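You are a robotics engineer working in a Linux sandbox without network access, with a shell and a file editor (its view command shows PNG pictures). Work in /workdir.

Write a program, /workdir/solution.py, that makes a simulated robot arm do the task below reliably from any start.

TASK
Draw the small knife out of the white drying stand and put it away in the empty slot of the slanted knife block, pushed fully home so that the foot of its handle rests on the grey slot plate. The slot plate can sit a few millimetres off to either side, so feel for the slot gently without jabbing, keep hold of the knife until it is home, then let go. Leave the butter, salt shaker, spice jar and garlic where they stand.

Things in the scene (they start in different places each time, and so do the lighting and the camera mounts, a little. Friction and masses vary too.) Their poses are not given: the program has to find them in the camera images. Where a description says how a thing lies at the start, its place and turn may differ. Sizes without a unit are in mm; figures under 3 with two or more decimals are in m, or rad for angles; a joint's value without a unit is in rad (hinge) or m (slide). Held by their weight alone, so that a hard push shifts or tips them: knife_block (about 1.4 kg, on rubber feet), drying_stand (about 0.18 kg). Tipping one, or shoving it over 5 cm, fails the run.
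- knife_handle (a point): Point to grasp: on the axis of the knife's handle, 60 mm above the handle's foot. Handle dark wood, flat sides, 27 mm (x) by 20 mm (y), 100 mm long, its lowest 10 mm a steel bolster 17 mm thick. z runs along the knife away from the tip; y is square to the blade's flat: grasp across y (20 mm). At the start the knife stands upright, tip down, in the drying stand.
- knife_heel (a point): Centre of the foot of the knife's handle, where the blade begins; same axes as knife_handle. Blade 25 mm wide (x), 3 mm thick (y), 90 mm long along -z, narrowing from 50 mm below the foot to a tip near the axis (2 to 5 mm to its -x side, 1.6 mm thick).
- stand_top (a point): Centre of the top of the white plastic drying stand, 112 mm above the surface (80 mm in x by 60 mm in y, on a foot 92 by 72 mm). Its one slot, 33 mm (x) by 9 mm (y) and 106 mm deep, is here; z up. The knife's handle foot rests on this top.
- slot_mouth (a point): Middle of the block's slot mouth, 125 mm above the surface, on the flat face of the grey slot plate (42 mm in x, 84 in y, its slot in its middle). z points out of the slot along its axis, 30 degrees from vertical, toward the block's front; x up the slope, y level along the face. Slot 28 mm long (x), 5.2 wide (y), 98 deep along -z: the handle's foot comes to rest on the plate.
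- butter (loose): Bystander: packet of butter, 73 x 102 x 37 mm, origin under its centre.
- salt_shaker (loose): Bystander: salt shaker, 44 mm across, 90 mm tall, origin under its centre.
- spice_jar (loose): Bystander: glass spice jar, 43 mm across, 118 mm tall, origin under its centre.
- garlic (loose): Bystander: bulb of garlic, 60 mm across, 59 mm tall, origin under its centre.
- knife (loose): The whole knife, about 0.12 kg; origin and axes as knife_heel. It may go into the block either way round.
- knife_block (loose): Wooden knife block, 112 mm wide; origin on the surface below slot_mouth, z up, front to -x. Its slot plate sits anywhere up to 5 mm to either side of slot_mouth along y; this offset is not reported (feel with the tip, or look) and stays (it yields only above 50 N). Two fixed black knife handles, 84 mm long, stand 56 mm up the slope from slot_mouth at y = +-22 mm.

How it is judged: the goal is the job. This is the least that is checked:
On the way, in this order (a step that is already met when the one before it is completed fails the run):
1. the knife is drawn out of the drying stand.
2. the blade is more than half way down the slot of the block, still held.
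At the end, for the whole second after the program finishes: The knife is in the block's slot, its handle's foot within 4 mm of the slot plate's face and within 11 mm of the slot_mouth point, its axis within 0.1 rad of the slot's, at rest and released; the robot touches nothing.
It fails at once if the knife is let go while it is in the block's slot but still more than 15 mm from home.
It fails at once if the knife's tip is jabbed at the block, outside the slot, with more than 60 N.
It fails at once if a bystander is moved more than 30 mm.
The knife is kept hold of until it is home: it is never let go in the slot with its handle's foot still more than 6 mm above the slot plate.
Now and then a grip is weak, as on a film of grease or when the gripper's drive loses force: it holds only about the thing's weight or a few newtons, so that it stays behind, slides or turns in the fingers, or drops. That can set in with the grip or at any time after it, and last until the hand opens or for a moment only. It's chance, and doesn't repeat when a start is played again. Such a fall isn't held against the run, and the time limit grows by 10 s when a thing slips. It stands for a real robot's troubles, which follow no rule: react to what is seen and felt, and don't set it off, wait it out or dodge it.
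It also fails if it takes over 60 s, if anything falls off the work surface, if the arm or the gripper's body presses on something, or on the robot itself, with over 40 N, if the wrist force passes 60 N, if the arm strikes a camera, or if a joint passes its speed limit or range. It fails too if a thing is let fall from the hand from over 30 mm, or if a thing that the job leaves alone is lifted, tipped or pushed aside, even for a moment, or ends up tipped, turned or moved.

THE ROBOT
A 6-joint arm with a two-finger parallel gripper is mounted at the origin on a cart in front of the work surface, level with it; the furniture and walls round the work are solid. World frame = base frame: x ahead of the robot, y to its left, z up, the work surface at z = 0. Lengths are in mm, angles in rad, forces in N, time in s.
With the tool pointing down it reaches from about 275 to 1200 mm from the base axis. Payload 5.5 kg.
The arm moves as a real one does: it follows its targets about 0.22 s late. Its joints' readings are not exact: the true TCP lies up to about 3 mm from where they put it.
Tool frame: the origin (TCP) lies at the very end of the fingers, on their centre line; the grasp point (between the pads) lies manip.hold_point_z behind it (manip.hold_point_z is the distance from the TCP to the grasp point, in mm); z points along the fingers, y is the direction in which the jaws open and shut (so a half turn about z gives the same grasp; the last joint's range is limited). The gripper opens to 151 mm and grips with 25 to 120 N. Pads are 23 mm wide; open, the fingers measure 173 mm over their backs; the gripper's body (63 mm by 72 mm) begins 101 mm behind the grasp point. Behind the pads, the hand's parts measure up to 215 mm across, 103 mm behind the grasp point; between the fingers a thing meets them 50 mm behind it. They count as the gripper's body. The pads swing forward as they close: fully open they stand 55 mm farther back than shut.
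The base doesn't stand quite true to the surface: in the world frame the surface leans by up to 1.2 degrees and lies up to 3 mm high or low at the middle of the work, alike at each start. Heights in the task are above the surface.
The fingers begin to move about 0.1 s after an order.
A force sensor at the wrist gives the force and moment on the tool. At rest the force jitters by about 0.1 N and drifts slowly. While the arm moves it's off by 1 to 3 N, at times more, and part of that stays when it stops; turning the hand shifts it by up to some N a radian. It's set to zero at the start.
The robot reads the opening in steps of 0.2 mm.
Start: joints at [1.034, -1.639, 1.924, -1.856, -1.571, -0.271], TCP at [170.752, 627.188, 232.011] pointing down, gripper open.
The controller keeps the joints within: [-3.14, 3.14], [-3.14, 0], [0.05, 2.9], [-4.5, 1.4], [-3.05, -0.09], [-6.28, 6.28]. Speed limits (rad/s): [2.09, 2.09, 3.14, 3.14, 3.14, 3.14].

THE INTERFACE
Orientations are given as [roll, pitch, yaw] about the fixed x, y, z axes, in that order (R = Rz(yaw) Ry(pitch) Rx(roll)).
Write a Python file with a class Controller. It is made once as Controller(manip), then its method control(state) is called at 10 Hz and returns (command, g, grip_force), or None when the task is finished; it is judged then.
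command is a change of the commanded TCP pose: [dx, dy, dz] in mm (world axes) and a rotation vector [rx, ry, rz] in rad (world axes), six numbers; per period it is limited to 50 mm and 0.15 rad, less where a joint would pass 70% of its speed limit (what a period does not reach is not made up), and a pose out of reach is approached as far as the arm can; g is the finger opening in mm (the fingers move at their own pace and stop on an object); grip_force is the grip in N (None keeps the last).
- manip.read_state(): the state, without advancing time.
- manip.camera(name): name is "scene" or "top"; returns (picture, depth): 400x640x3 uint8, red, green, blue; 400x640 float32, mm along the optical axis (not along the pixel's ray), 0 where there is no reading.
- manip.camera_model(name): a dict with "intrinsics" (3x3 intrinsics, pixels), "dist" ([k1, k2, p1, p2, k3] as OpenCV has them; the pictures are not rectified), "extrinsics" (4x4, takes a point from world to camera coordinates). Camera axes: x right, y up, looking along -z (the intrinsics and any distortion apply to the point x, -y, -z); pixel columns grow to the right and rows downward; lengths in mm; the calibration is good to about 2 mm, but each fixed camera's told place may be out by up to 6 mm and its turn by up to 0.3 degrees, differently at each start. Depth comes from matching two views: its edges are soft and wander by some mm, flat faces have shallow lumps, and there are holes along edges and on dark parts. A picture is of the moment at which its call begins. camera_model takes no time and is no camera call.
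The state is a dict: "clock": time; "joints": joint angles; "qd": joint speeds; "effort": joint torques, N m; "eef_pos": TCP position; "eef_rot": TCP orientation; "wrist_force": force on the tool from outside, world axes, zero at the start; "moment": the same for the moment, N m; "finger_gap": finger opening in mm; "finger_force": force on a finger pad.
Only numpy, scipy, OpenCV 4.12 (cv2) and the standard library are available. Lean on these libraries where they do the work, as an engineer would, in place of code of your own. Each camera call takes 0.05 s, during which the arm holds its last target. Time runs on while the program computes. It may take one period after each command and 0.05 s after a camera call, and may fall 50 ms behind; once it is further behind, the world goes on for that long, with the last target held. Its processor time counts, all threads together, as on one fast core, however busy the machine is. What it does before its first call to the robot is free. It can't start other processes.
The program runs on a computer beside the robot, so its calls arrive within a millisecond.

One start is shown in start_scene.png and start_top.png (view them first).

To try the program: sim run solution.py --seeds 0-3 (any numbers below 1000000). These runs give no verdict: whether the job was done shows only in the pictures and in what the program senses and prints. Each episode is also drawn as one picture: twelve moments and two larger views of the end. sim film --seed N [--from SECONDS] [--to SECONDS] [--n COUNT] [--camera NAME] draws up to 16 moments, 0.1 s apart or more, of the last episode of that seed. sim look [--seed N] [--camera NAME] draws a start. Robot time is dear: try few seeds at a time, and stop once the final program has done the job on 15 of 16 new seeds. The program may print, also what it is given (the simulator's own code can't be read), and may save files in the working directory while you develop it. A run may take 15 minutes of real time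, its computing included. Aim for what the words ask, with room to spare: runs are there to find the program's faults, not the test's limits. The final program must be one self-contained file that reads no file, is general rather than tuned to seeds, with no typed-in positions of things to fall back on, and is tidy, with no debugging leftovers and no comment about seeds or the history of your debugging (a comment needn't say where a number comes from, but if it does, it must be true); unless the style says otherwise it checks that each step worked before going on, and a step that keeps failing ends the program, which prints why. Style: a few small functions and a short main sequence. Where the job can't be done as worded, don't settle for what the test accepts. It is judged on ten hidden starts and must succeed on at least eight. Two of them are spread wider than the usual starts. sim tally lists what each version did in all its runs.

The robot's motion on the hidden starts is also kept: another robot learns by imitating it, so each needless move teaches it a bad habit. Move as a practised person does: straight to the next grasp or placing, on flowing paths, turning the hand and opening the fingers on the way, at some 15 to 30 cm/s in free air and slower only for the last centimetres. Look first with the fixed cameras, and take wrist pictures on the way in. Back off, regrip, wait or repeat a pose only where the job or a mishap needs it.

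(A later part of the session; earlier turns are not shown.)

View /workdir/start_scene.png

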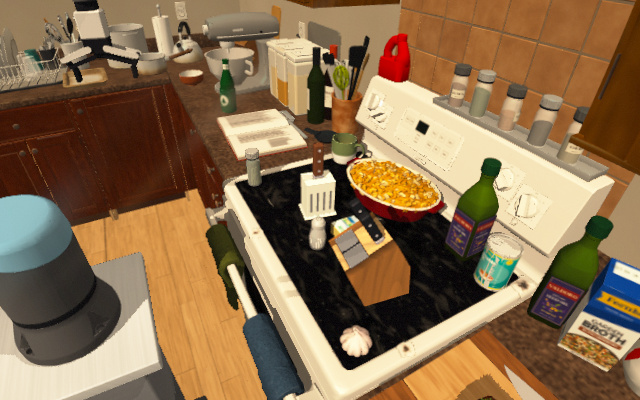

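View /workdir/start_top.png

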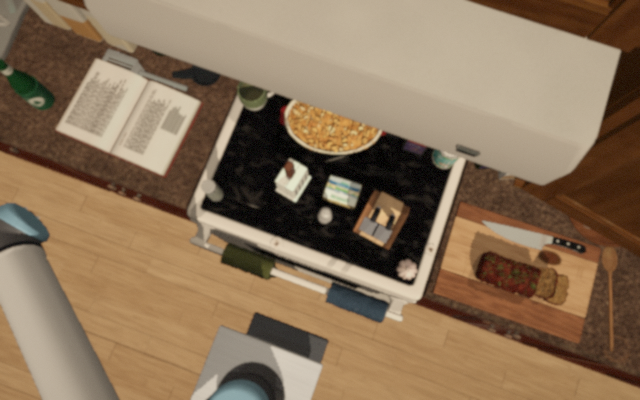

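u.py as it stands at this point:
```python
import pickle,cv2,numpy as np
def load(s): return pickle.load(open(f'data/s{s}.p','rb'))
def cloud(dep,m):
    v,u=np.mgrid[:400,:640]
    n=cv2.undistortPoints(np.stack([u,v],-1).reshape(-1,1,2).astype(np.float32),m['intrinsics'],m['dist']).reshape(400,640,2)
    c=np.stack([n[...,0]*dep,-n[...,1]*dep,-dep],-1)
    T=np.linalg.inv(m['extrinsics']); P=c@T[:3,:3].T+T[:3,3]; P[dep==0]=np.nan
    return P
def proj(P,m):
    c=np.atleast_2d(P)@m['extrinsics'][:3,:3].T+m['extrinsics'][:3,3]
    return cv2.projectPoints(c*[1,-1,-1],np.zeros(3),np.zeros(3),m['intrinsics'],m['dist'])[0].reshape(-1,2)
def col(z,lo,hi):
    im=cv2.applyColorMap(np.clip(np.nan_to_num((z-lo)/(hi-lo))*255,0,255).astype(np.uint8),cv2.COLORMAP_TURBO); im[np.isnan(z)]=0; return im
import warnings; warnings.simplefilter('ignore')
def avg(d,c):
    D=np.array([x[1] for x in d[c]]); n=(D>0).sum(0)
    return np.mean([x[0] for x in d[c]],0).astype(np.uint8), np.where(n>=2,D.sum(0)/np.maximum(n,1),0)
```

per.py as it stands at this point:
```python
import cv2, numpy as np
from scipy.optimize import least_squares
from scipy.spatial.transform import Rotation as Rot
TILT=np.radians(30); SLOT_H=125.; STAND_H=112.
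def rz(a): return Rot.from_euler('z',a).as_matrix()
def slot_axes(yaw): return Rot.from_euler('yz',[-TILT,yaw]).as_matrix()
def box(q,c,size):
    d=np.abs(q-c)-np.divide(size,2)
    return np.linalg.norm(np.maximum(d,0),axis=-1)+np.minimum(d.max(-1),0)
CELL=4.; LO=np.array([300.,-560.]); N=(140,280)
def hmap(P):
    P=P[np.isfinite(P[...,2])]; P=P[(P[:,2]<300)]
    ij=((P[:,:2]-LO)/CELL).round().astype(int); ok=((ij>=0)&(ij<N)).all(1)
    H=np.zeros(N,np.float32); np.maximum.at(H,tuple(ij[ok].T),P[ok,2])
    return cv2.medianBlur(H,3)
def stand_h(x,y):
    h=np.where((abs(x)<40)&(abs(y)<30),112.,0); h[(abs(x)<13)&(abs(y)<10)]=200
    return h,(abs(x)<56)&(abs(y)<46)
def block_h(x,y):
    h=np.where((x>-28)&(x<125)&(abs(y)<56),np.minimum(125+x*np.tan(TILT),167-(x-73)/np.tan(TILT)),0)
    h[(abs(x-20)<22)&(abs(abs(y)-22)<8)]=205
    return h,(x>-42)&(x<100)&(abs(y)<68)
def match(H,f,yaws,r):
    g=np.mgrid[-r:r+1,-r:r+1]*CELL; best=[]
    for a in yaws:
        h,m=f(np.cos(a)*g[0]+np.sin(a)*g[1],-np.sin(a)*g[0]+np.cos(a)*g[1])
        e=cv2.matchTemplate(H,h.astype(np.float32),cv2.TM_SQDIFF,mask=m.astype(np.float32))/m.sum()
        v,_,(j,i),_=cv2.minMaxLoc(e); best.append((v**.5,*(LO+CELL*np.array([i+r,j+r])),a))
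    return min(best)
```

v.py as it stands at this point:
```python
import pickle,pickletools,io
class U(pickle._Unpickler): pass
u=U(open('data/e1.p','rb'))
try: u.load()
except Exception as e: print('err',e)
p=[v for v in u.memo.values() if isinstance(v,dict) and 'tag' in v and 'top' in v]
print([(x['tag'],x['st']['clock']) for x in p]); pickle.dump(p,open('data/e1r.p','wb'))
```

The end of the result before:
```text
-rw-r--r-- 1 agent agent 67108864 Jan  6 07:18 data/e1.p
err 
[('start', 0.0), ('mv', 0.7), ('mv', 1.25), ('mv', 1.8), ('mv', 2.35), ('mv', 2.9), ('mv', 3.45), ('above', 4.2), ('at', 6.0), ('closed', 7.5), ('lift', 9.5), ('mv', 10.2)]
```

```bash
cd /workdir; rm data/e1.p; cat > v.py <<'E'
from u import *; from per import *
p=pickle.load(open('data/e1r.p','rb')); d=load(8); m=d['scene_m']
a=[];b=[]
for x in [p[i] for i in (5,6,7,9,10)]:
    im,dep=avg(x,'scene') if len(x['scene'])>1 else x['scene'][0]
    st=x['st']; R=Rot.from_euler('xyz',st['eef_rot']).as_matrix()@np.diag([1,-1,-1]); q=(cloud(dep,m)-st['eef_pos'])@R
    u,v=proj(st['eef_pos'],m)[0].astype(int); sl=np.s_[0:190,u-35:u+35]
    a.append(cv2.resize(im[sl][...,::-1],None,fx=5,fy=5,interpolation=0))
    q=q[(abs(q[...,0])<60)&(abs(q[...,1])<90)&(q[...,2]>-170)&(q[...,2]<300)]
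    o=np.zeros((950,350,3),np.uint8); o[::50]=60;o[:,25::50]=60
    for pp,cc in zip(q,col(q[:,1][None],-50,50)[0]): cv2.circle(o,(int(175+pp[0]*2),int(600-pp[2]*2)),2,cc.tolist(),-1)
    b.append(o)
cv2.imwrite('o.png',np.vstack([np.hstack(a),np.hstack(b)]))
cv2.imwrite('z0.png',np.vstack([np.hstack([avg(p[i],'top')[0][...,::-1] for i in j]) for j in ((7,9),(10,0))]))
E
python3 v.py
```

View /workdir/o.png

View /workdir/z0.png

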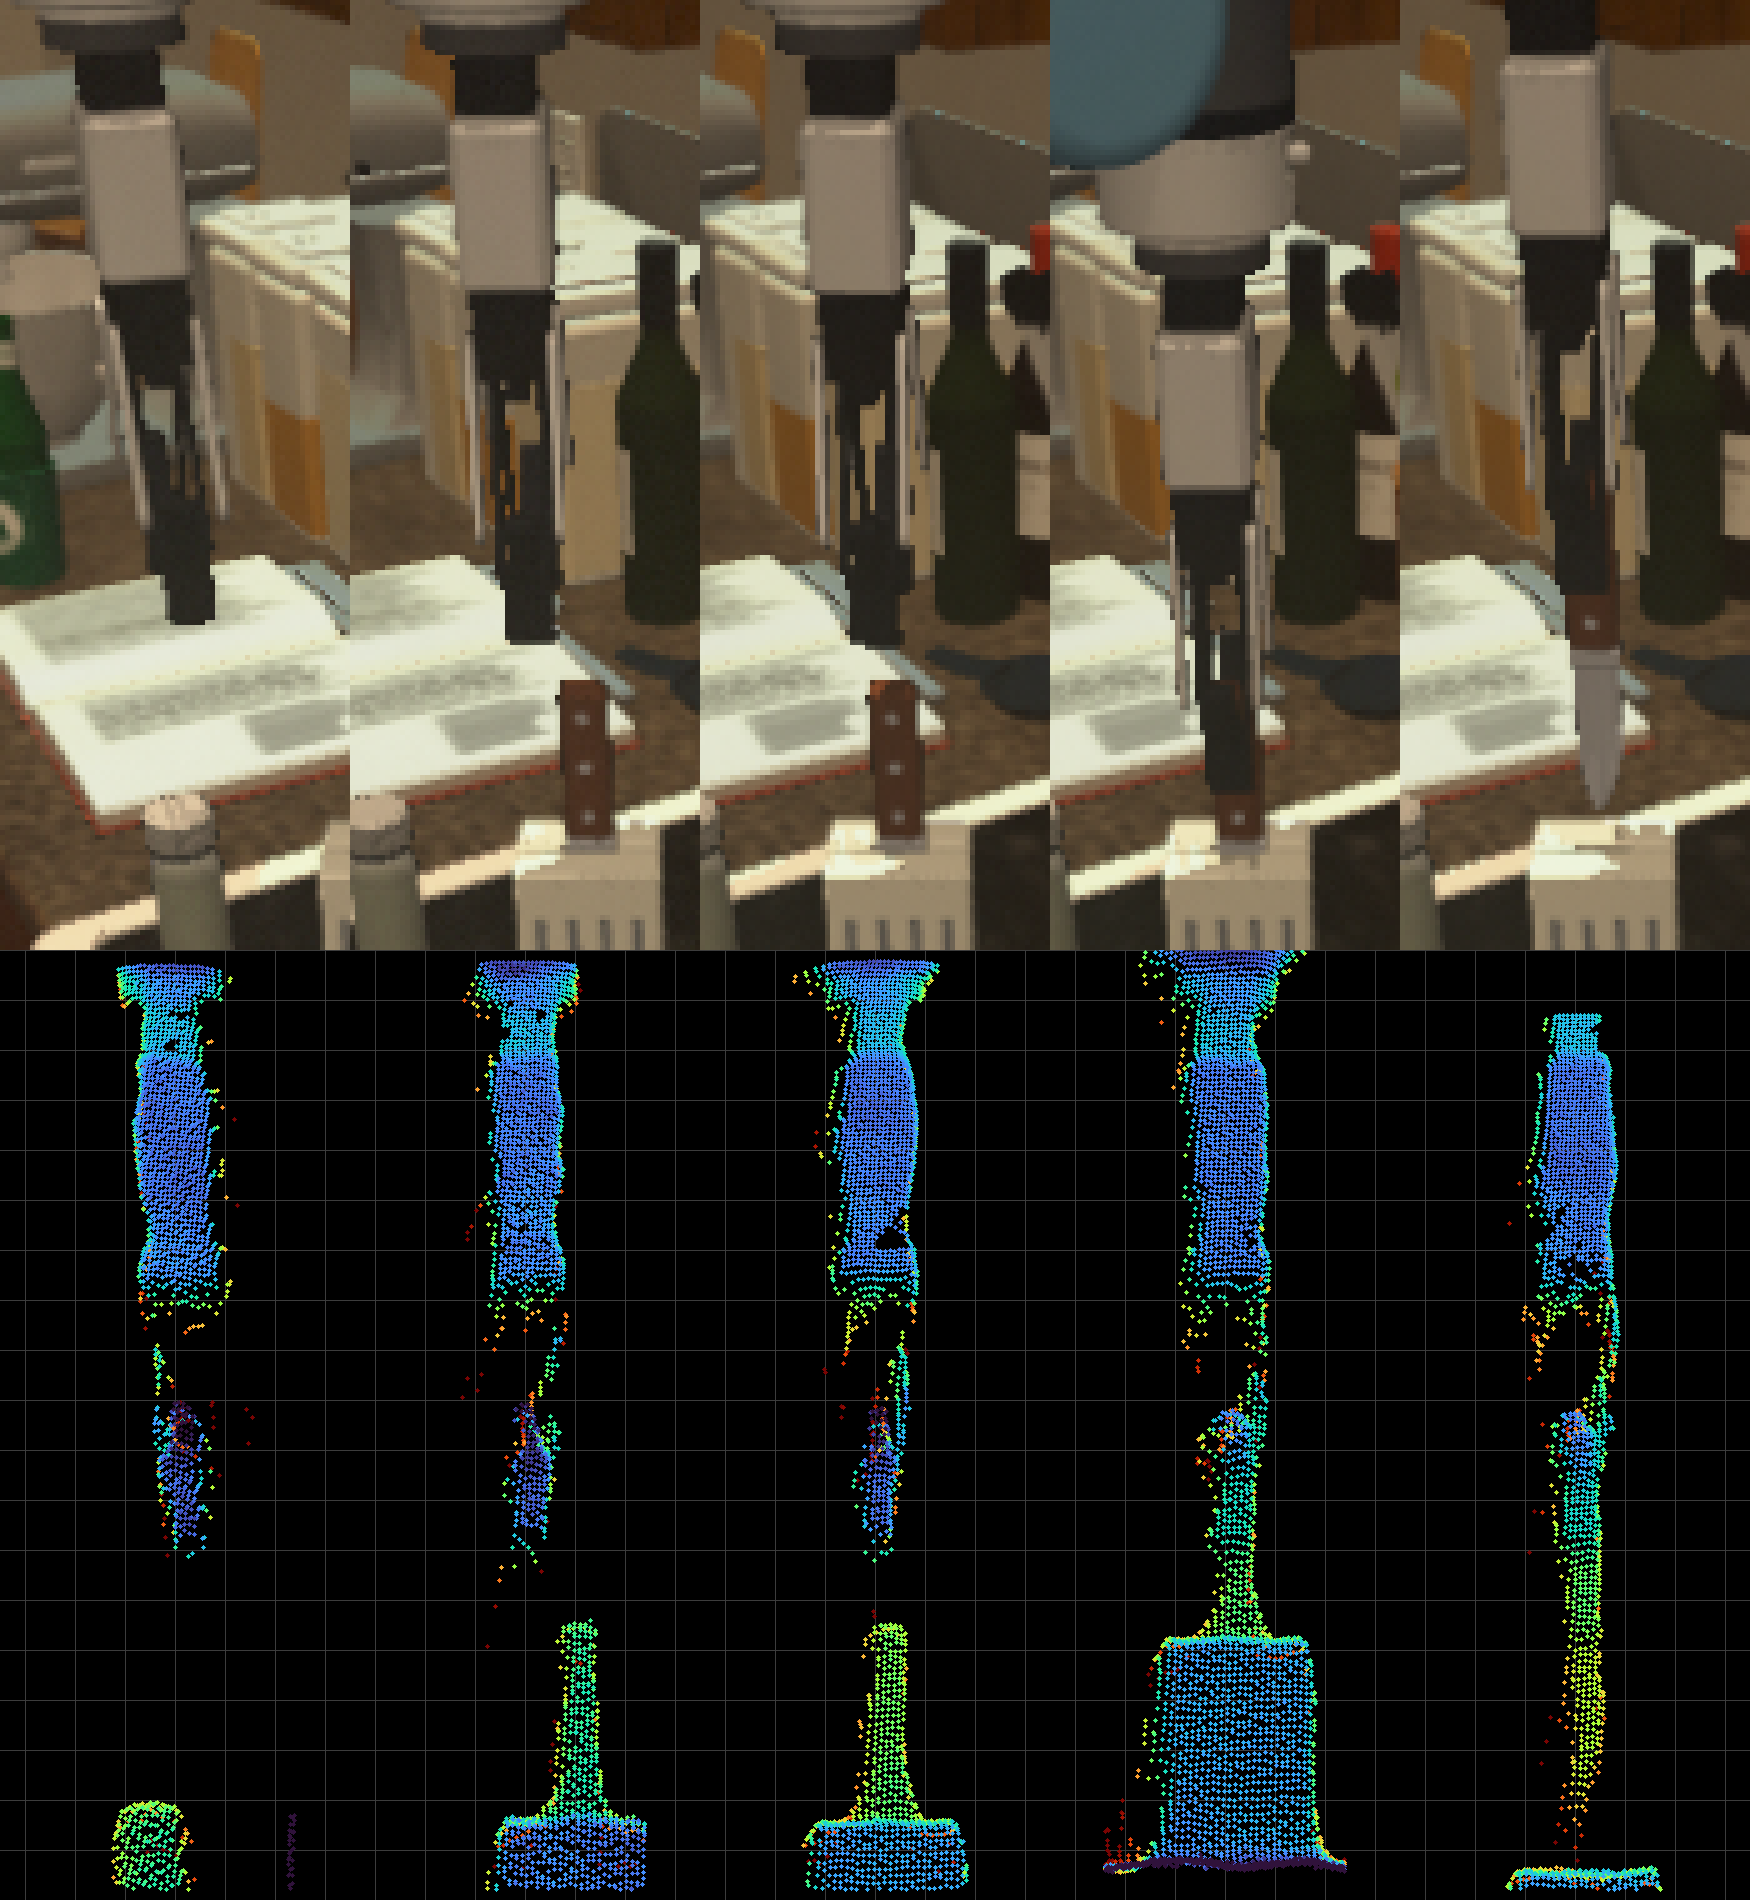

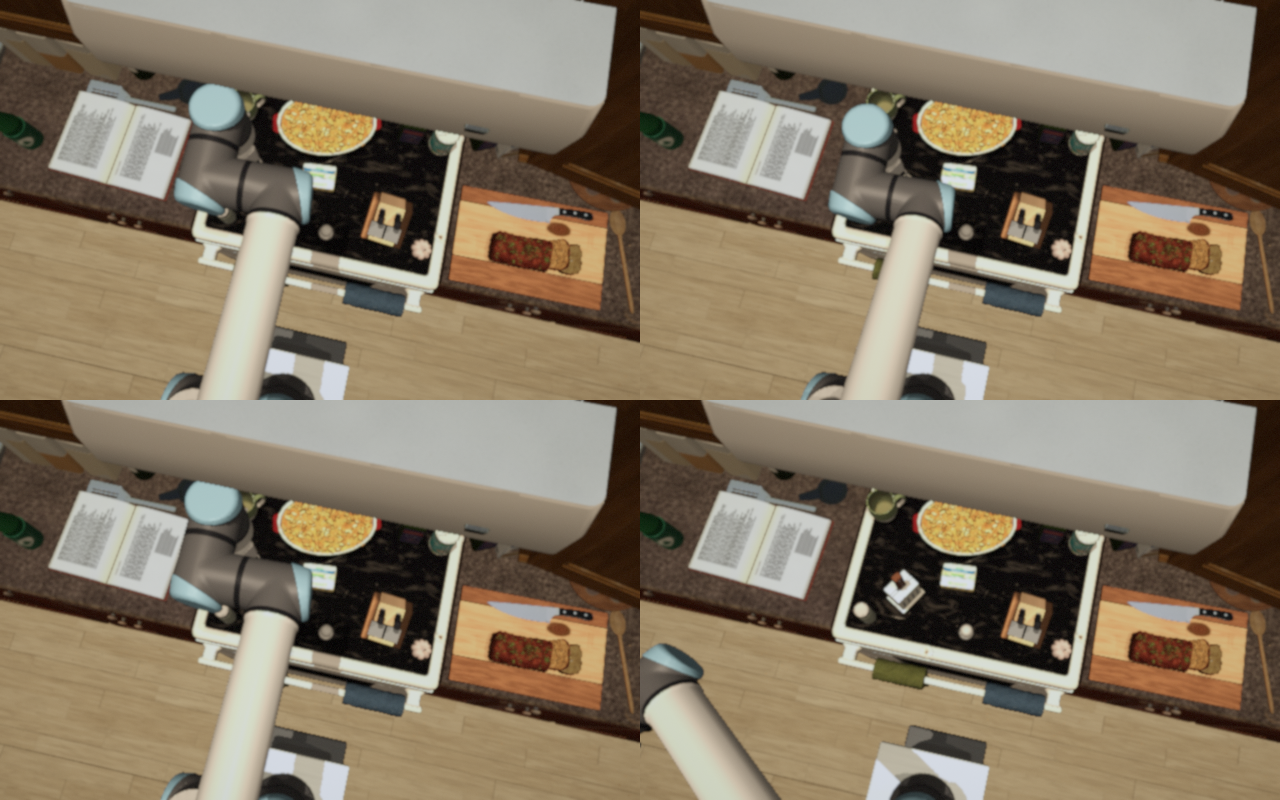

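```bash
cd /workdir; cat > v.py <<'E'
from u import *; from per import *
p=pickle.load(open('data/e1r.p','rb')); d=load(8); m=d['scene_m']
a=[];b=[];c=[]
for x in [p[i] for i in (0,2,3,4,9)]:
    im,dep=avg(x,'scene') if len(x['scene'])>1 else x['scene'][0]
    st=x['st']; R=Rot.from_euler('xyz',st['eef_rot']).as_matrix()@np.diag([1,-1,-1]); q=(cloud(dep,m)-st['eef_pos'])@R
    u,v=proj(st['eef_pos']+[0,0,150],m)[0].astype(int); sl=np.s_[0:140,max(u-35,0):max(u-35,0)+70]
    a.append(cv2.resize(im[sl][...,::-1],None,fx=5,fy=5,interpolation=0))
    q=q[(abs(q[...,0])<70)&(abs(q[...,1])<90)&(q[...,2]>205)&(q[...,2]<268)]
    o=np.zeros((350,350,3),np.uint8); o[25::30]=60;o[:,25::30]=60
    for pp,cc in zip(q,col(q[:,2][None],205,268)[0]): cv2.circle(o,(int(175+pp[0]*3),int(175-pp[1]*3)),1,cc.tolist(),-1)
    b.append(o)
cv2.imwrite('o.png',np.vstack([np.hstack(a),np.hstack(b)]))
E
python3 v.py; sim film --seed 8 --from 12 --to 13 --n 2 --camera top
```

View /workdir/o.png

```text
picture: /workdir/pics/part_0_8.png
```

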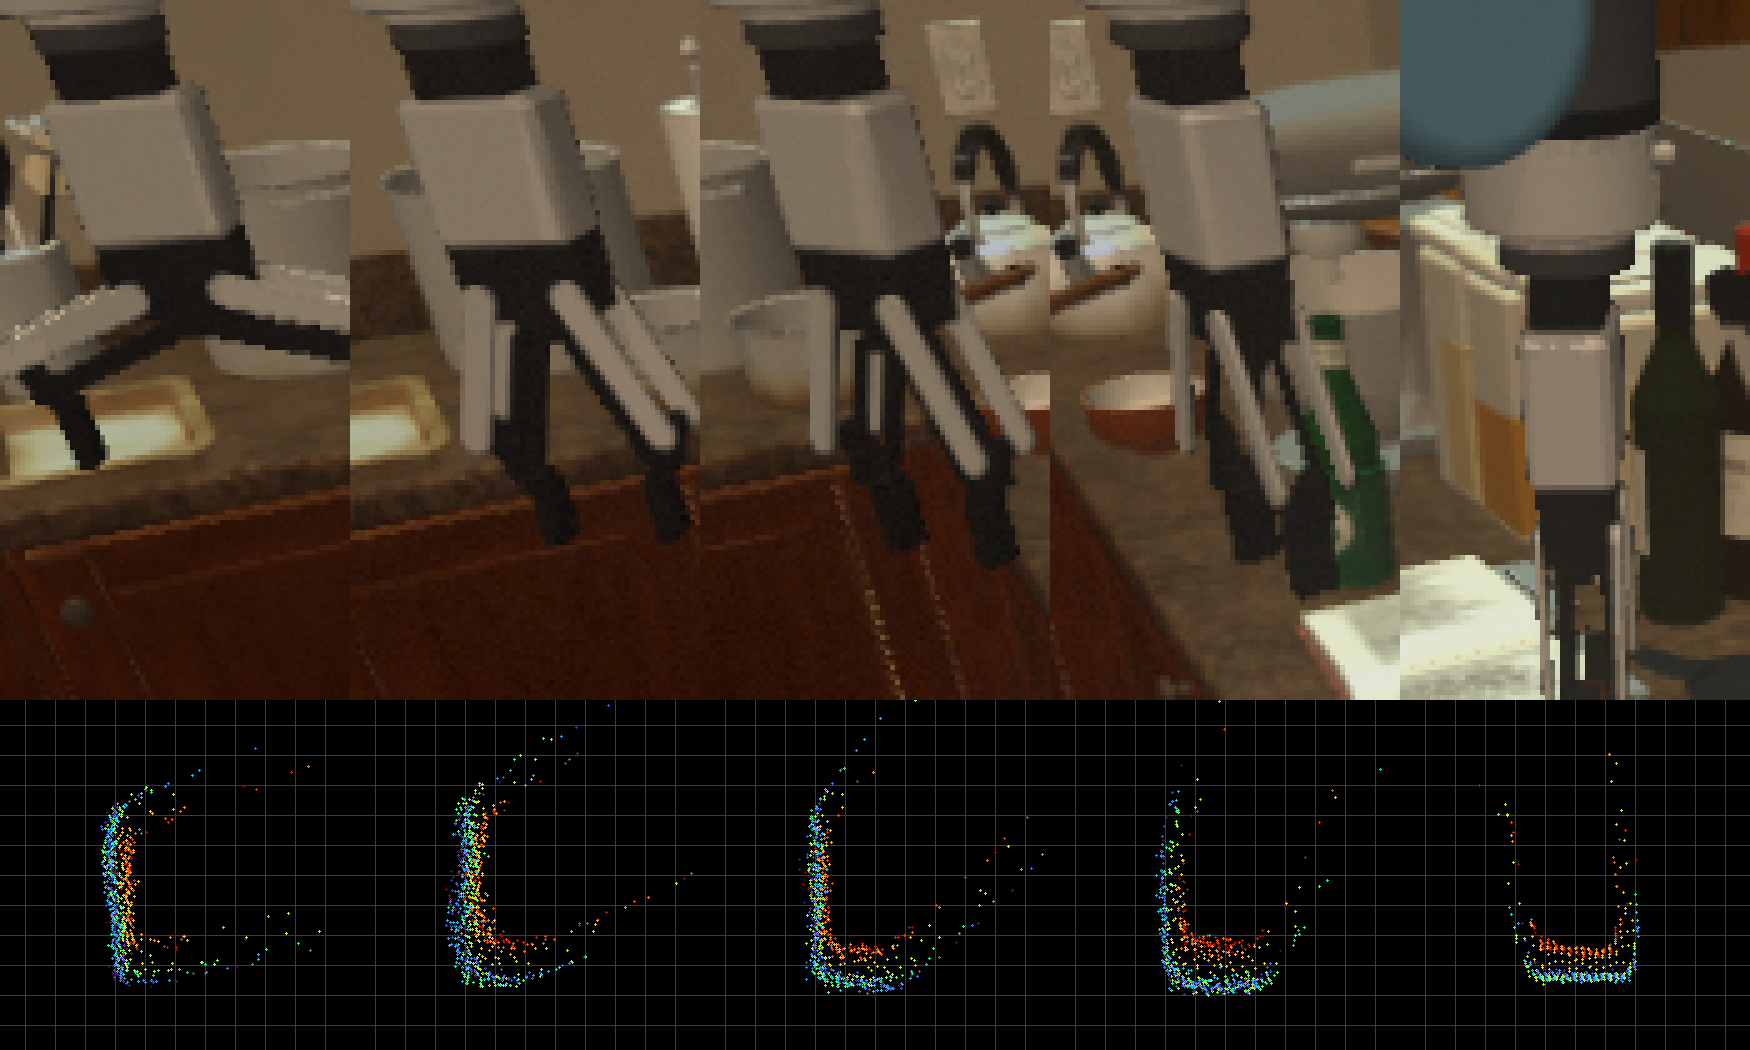

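```bash
cd /workdir; cat > vis.py <<'E'
import cv2
import numpy as np
from scipy.optimize import least_squares
from scipy.spatial.transform import Rotation

# Sizes from the task, mm and rad.
TILT = np.radians(30)
SLOT_HEIGHT, STAND_HEIGHT = 125.0, 112.0
BLADE, HANDLE, GRASP = 90.0, 100.0, 60.0

inv, norm = np.linalg.inv, np.linalg.norm


def pose(x=0.0, y=0.0, z=0.0, pitch=0.0, yaw=0.0):
    T = np.eye(4)
    T[:3, :3] = Rotation.from_euler("yz", [pitch, yaw]).as_matrix()
    T[:3, 3] = x, y, z
    return T


def apply(T, points):
    return points @ T[:3, :3].T + T[:3, 3]


def heading(T):
    """Yaw of a pose whose y axis is level."""
    return np.arctan2(-T[0, 1], T[1, 1])


class View:
    """The mean of a few pictures from one camera, with a world point for each pixel."""

    def __init__(self, manip, name, frames=1):
        pictures, depths = map(np.array, zip(*(manip.camera(name) for _ in range(frames))))
        model = manip.camera_model(name)
        self.K, self.dist = model["intrinsics"], model["dist"]
        self.from_world = np.diag([1.0, -1, -1, 1]) @ model["extrinsics"]
        self.eye = inv(self.from_world)[:3, 3]
        self.picture = pictures.mean(0, dtype=np.float32)
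        readings = (depths > 0).sum(0)
        self.depth = np.where(readings > 0, depths.sum(0) / np.maximum(readings, 1), np.nan)
        rays = cv2.initInverseRectificationMap(self.K, self.dist, None, np.eye(3), self.depth.shape[::-1], cv2.CV_32FC2)[0]
        self.cloud = apply(inv(self.from_world), np.dstack([rays * self.depth[..., None], self.depth])).astype(np.float32)

    def project(self, points):
        q = apply(self.from_world, points).reshape(-1, 3)
        pixels = cv2.projectPoints(q, np.zeros(3), np.zeros(3), self.K, self.dist)[0]
        return pixels.reshape(points.shape[:-1] + (2,))


def sample(image, pixels):
    """Interpolate an image at a 2D array of pixel positions; NaN outside it."""
    return cv2.remap(image, pixels.astype(np.float32), None, cv2.INTER_LINEAR, borderValue=(np.nan,) * 4)


def edge(a, b, faces=None):
    pass


def line(a, b):
    """Rows of [point, direction] along an edge, clear of its ends."""
    a, b = np.array(a, float), np.array(b, float)
    steps = np.linspace(0.12, 0.88, max(4, int(norm(b - a) / 4)))
    return np.array([[a + s * (b - a), (b - a) / norm(b - a)] for s in steps])


def patch(centre, u, v):
    """Rows of [point, normal] over the rectangle centre +- u +- v."""
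    a, b = (np.linspace(-1, 1, 2 + int(norm(w) / 3))[:, None] * w for w in (u, v))
    points = (centre + a[:, None] + b[None]).reshape(-1, 3)
    normal = np.cross(u, v) / norm(np.cross(u, v))
    return np.stack([points, np.broadcast_to(normal, points.shape)], 1)


def box(centre, size, eye, margin=8.0):
    """The edges and faces of a box that show from eye."""
    half, edges, faces = np.diag(size) / 2, {}, []
    for i in range(3):
        side = np.sign(eye[i] - centre[i])
        middle, u, v = centre + side * half[i], side * half[i - 2], half[i - 1]
        slant = side * (eye - middle)[i] / norm(eye - middle)
        if slant > 0:
            corners = [middle + u + v, middle + u - v, middle - u - v, middle - u + v]
            edges.update({tuple(a + b): line(a, b) for a, b in zip(corners, np.roll(corners, 1, 0))})
        if slant > 0.3:
            faces.append(patch(middle, *(w * max(0.1, 1 - margin / norm(w)) for w in (u, v))))
    return np.concatenate(list(edges.values())), np.concatenate(faces)


def contrast(view, image, T, edges, shifts):
    """Contrast across each edge point at each sideways pixel shift, and the edges' pixel normals."""
    pixels = view.project(apply(T, edges[:, 0]))
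    along = view.project(apply(T, edges.sum(1))) - pixels
    across = along[:, ::-1] * [1, -1] / norm(along, axis=1, keepdims=True)
    a, b = (sample(image, pixels[:, None] + (shifts + s)[:, None] * across[:, None]) for s in (-0.7, 0.7))
    return np.sqrt(np.nan_to_num(norm(np.atleast_3d(a - b), axis=2))), pixels, across


def fit(view, T, edges, faces, leeway, reaches=(4, 2, 1.2), image=None):
    """Refine the pose T on the picture's edges and the depth of flat faces.

    leeway is how far each of pose()'s five arguments may be expected to change.
    """
    image = view.picture if image is None else image
    leeway, shifts, x = np.array(leeway, float), np.arange(-6, 6.1, 0.25), np.zeros(5)
    for reach in reaches:
        now = T @ pose(*x * leeway)
        nudged = [T @ pose(*(x + d) * leeway) for d in np.eye(5) * 0.01]
        strength, pixels, across = contrast(view, image, now, edges, shifts)
        best = (strength * np.exp(-0.5 * (shifts / reach) ** 2)).argmax(1)
        near = (abs(shifts - shifts[best, None]) <= 1) * strength ** 4 + 1e-9
        weight = np.minimum(strength[np.arange(len(best)), best] / 6, 1) / (0.4 * reach)
        A = [np.stack([((view.project(apply(N, edges[:, 0])) - pixels) * across).sum(1) for N in nudged], 1) * weight[:, None]]
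        b = [near @ shifts / near.sum(1) * weight]
        points, normals = apply(now, faces[:, 0]), faces[:, 1] @ now[:3, :3].T
        gap = ((sample(view.cloud, view.project(points)[None])[0] - points) * normals).sum(1)
        seen = abs(gap) < 15
        A.append(np.stack([((apply(N, faces[:, 0]) - points) * normals).sum(1) for N in nudged], 1)[seen] / 4)
        b.append(gap[seen] / 4)
        A, b = np.vstack([*A, np.eye(5) * 0.01]) * 100, np.concatenate([*b, -x])
        x += least_squares(lambda d: A @ d - b, np.zeros(5), lambda d: A.copy(), loss="cauchy", ftol=1e-4).x
    fit.dbg=(pixels,pixels+across*(near @ shifts / near.sum(1))[:,None],gap)
    return T @ pose(*x * leeway), np.mean(abs(gap) < 5)
E
cat >> u.py <<'E'
class Fake:
    def __init__(s,pics,models): s.p={k:list(v) for k,v in pics.items() if k in('scene','top')}; s.m=models; s.i=0
    def camera(s,n): s.i+=1; return s.p[n][s.i%len(s.p[n])]
    def camera_model(s,n): return s.m[n+'_m']
def draw(view,pix,c=None,r=(45,45),k=5):
    u,v=(pix.mean(0) if c is None else c).astype(int); pad=cv2.copyMakeBorder(view.picture.astype(np.uint8),100,100,100,100,0)
    im=cv2.resize(pad[v+100-r[1]:v+100+r[1],u+100-r[0]:u+100+r[0],::-1],None,fx=k,fy=k,interpolation=cv2.INTER_CUBIC)
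    for p in pix: cv2.circle(im,tuple((((p-[u-r[0],v-r[1]]+.5)*k-.5)*4).astype(int).tolist()),4,(0,255,0),-1,cv2.LINE_AA,2)
    return im
def sheet(ims,n,f='o.png'):
    ims=list(ims)+[np.zeros_like(ims[0])]*(-len(ims)%n); cv2.imwrite(f,np.vstack([np.hstack(ims[i:i+n]) for i in range(0,len(ims),n)]))
np.set_printoptions(suppress=True,precision=2,linewidth=200)
E
cat > v.py <<'E'
from u import *; from vis import *; import time
p=pickle.load(open('data/e1r.p','rb')); d=load(8)
ims=[]
for size,zc in (([42,72,74],211),([40,70,70],211)):
  for x in [p[i] for i in (0,3,4,5,7,9)]:
    t=time.time(); v=View(Fake(x,d),'scene'); t1=time.time(); st=x['st']; H=np.eye(4); H[:3,:3]=Rotation.from_euler('xyz',st['eef_rot']).as_matrix()@np.diag([1,-1,-1]); H[:3,3]=st['eef_pos']
    e,f=box(np.array([0,0,zc]),size,apply(inv(H),v.eye))
    T,q=fit(v,H,e,f,[8,8,8,0,0]); print(T[:3,3]-H[:3,3],q,np.nanmedian(fit.dbg[2]),t1-t,time.time()-t1)
    ims.append(draw(v,v.project(apply(T,e[:,0])),r=(22,28),k=7))
sheet(ims,6)
E
python3 v.py
```

View /workdir/o.png

```text
[-0.99  1.61 -2.95] 0.8760330578512396 0.029793530303666788 0.0650019645690918 0.008688688278198242
[ 1.22  1.1  -1.73] 0.786096256684492 0.12480666673523844 0.0529484748840332 0.008117914199829102
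[ 0.26 -0.19  0.03] 0.7647058823529411 -0.31357489757007667 0.05046224594116211 0.0076274871826171875
[0.5  1.07 1.07] 0.9545454545454546 -0.1844917159256227 0.050112247467041016 0.007587432861328125
[1.1  0.86 2.11] 0.9848484848484849 0.1200474376367197 0.049707889556884766 0.007552623748779297
[2.24 1.08 2.42] 0.9848484848484849 0.04004139017643893 0.05001330375671387 0.00805807113647461
[ 1.09 -0.18 -3.84] 0.8842975206611571 0.021444977794368783 0.05114579200744629 0.008185386657714844
[ 1.37 -0.69 -1.95] 0.8021390374331551 0.045622084252744236 0.049976348876953125 0.0074040889739990234
[-0.18 -1.94 -0.14] 0.8074866310160428 -0.3694668615603521 0.04886913299560547 0.008067846298217773
[-0.7  -0.16  1.88] 1.0 -0.17716784656603168 0.049990177154541016 0.007573843002319336
[ 0.67 -0.86  2.54] 1.0 -0.04568397221072986 0.0504915714263916 0.007575273513793945
[ 2.23 -0.5   3.04] 0.9848484848484849 -0.12403766958427832 0.05046963691711426 0.008312463760375977
```

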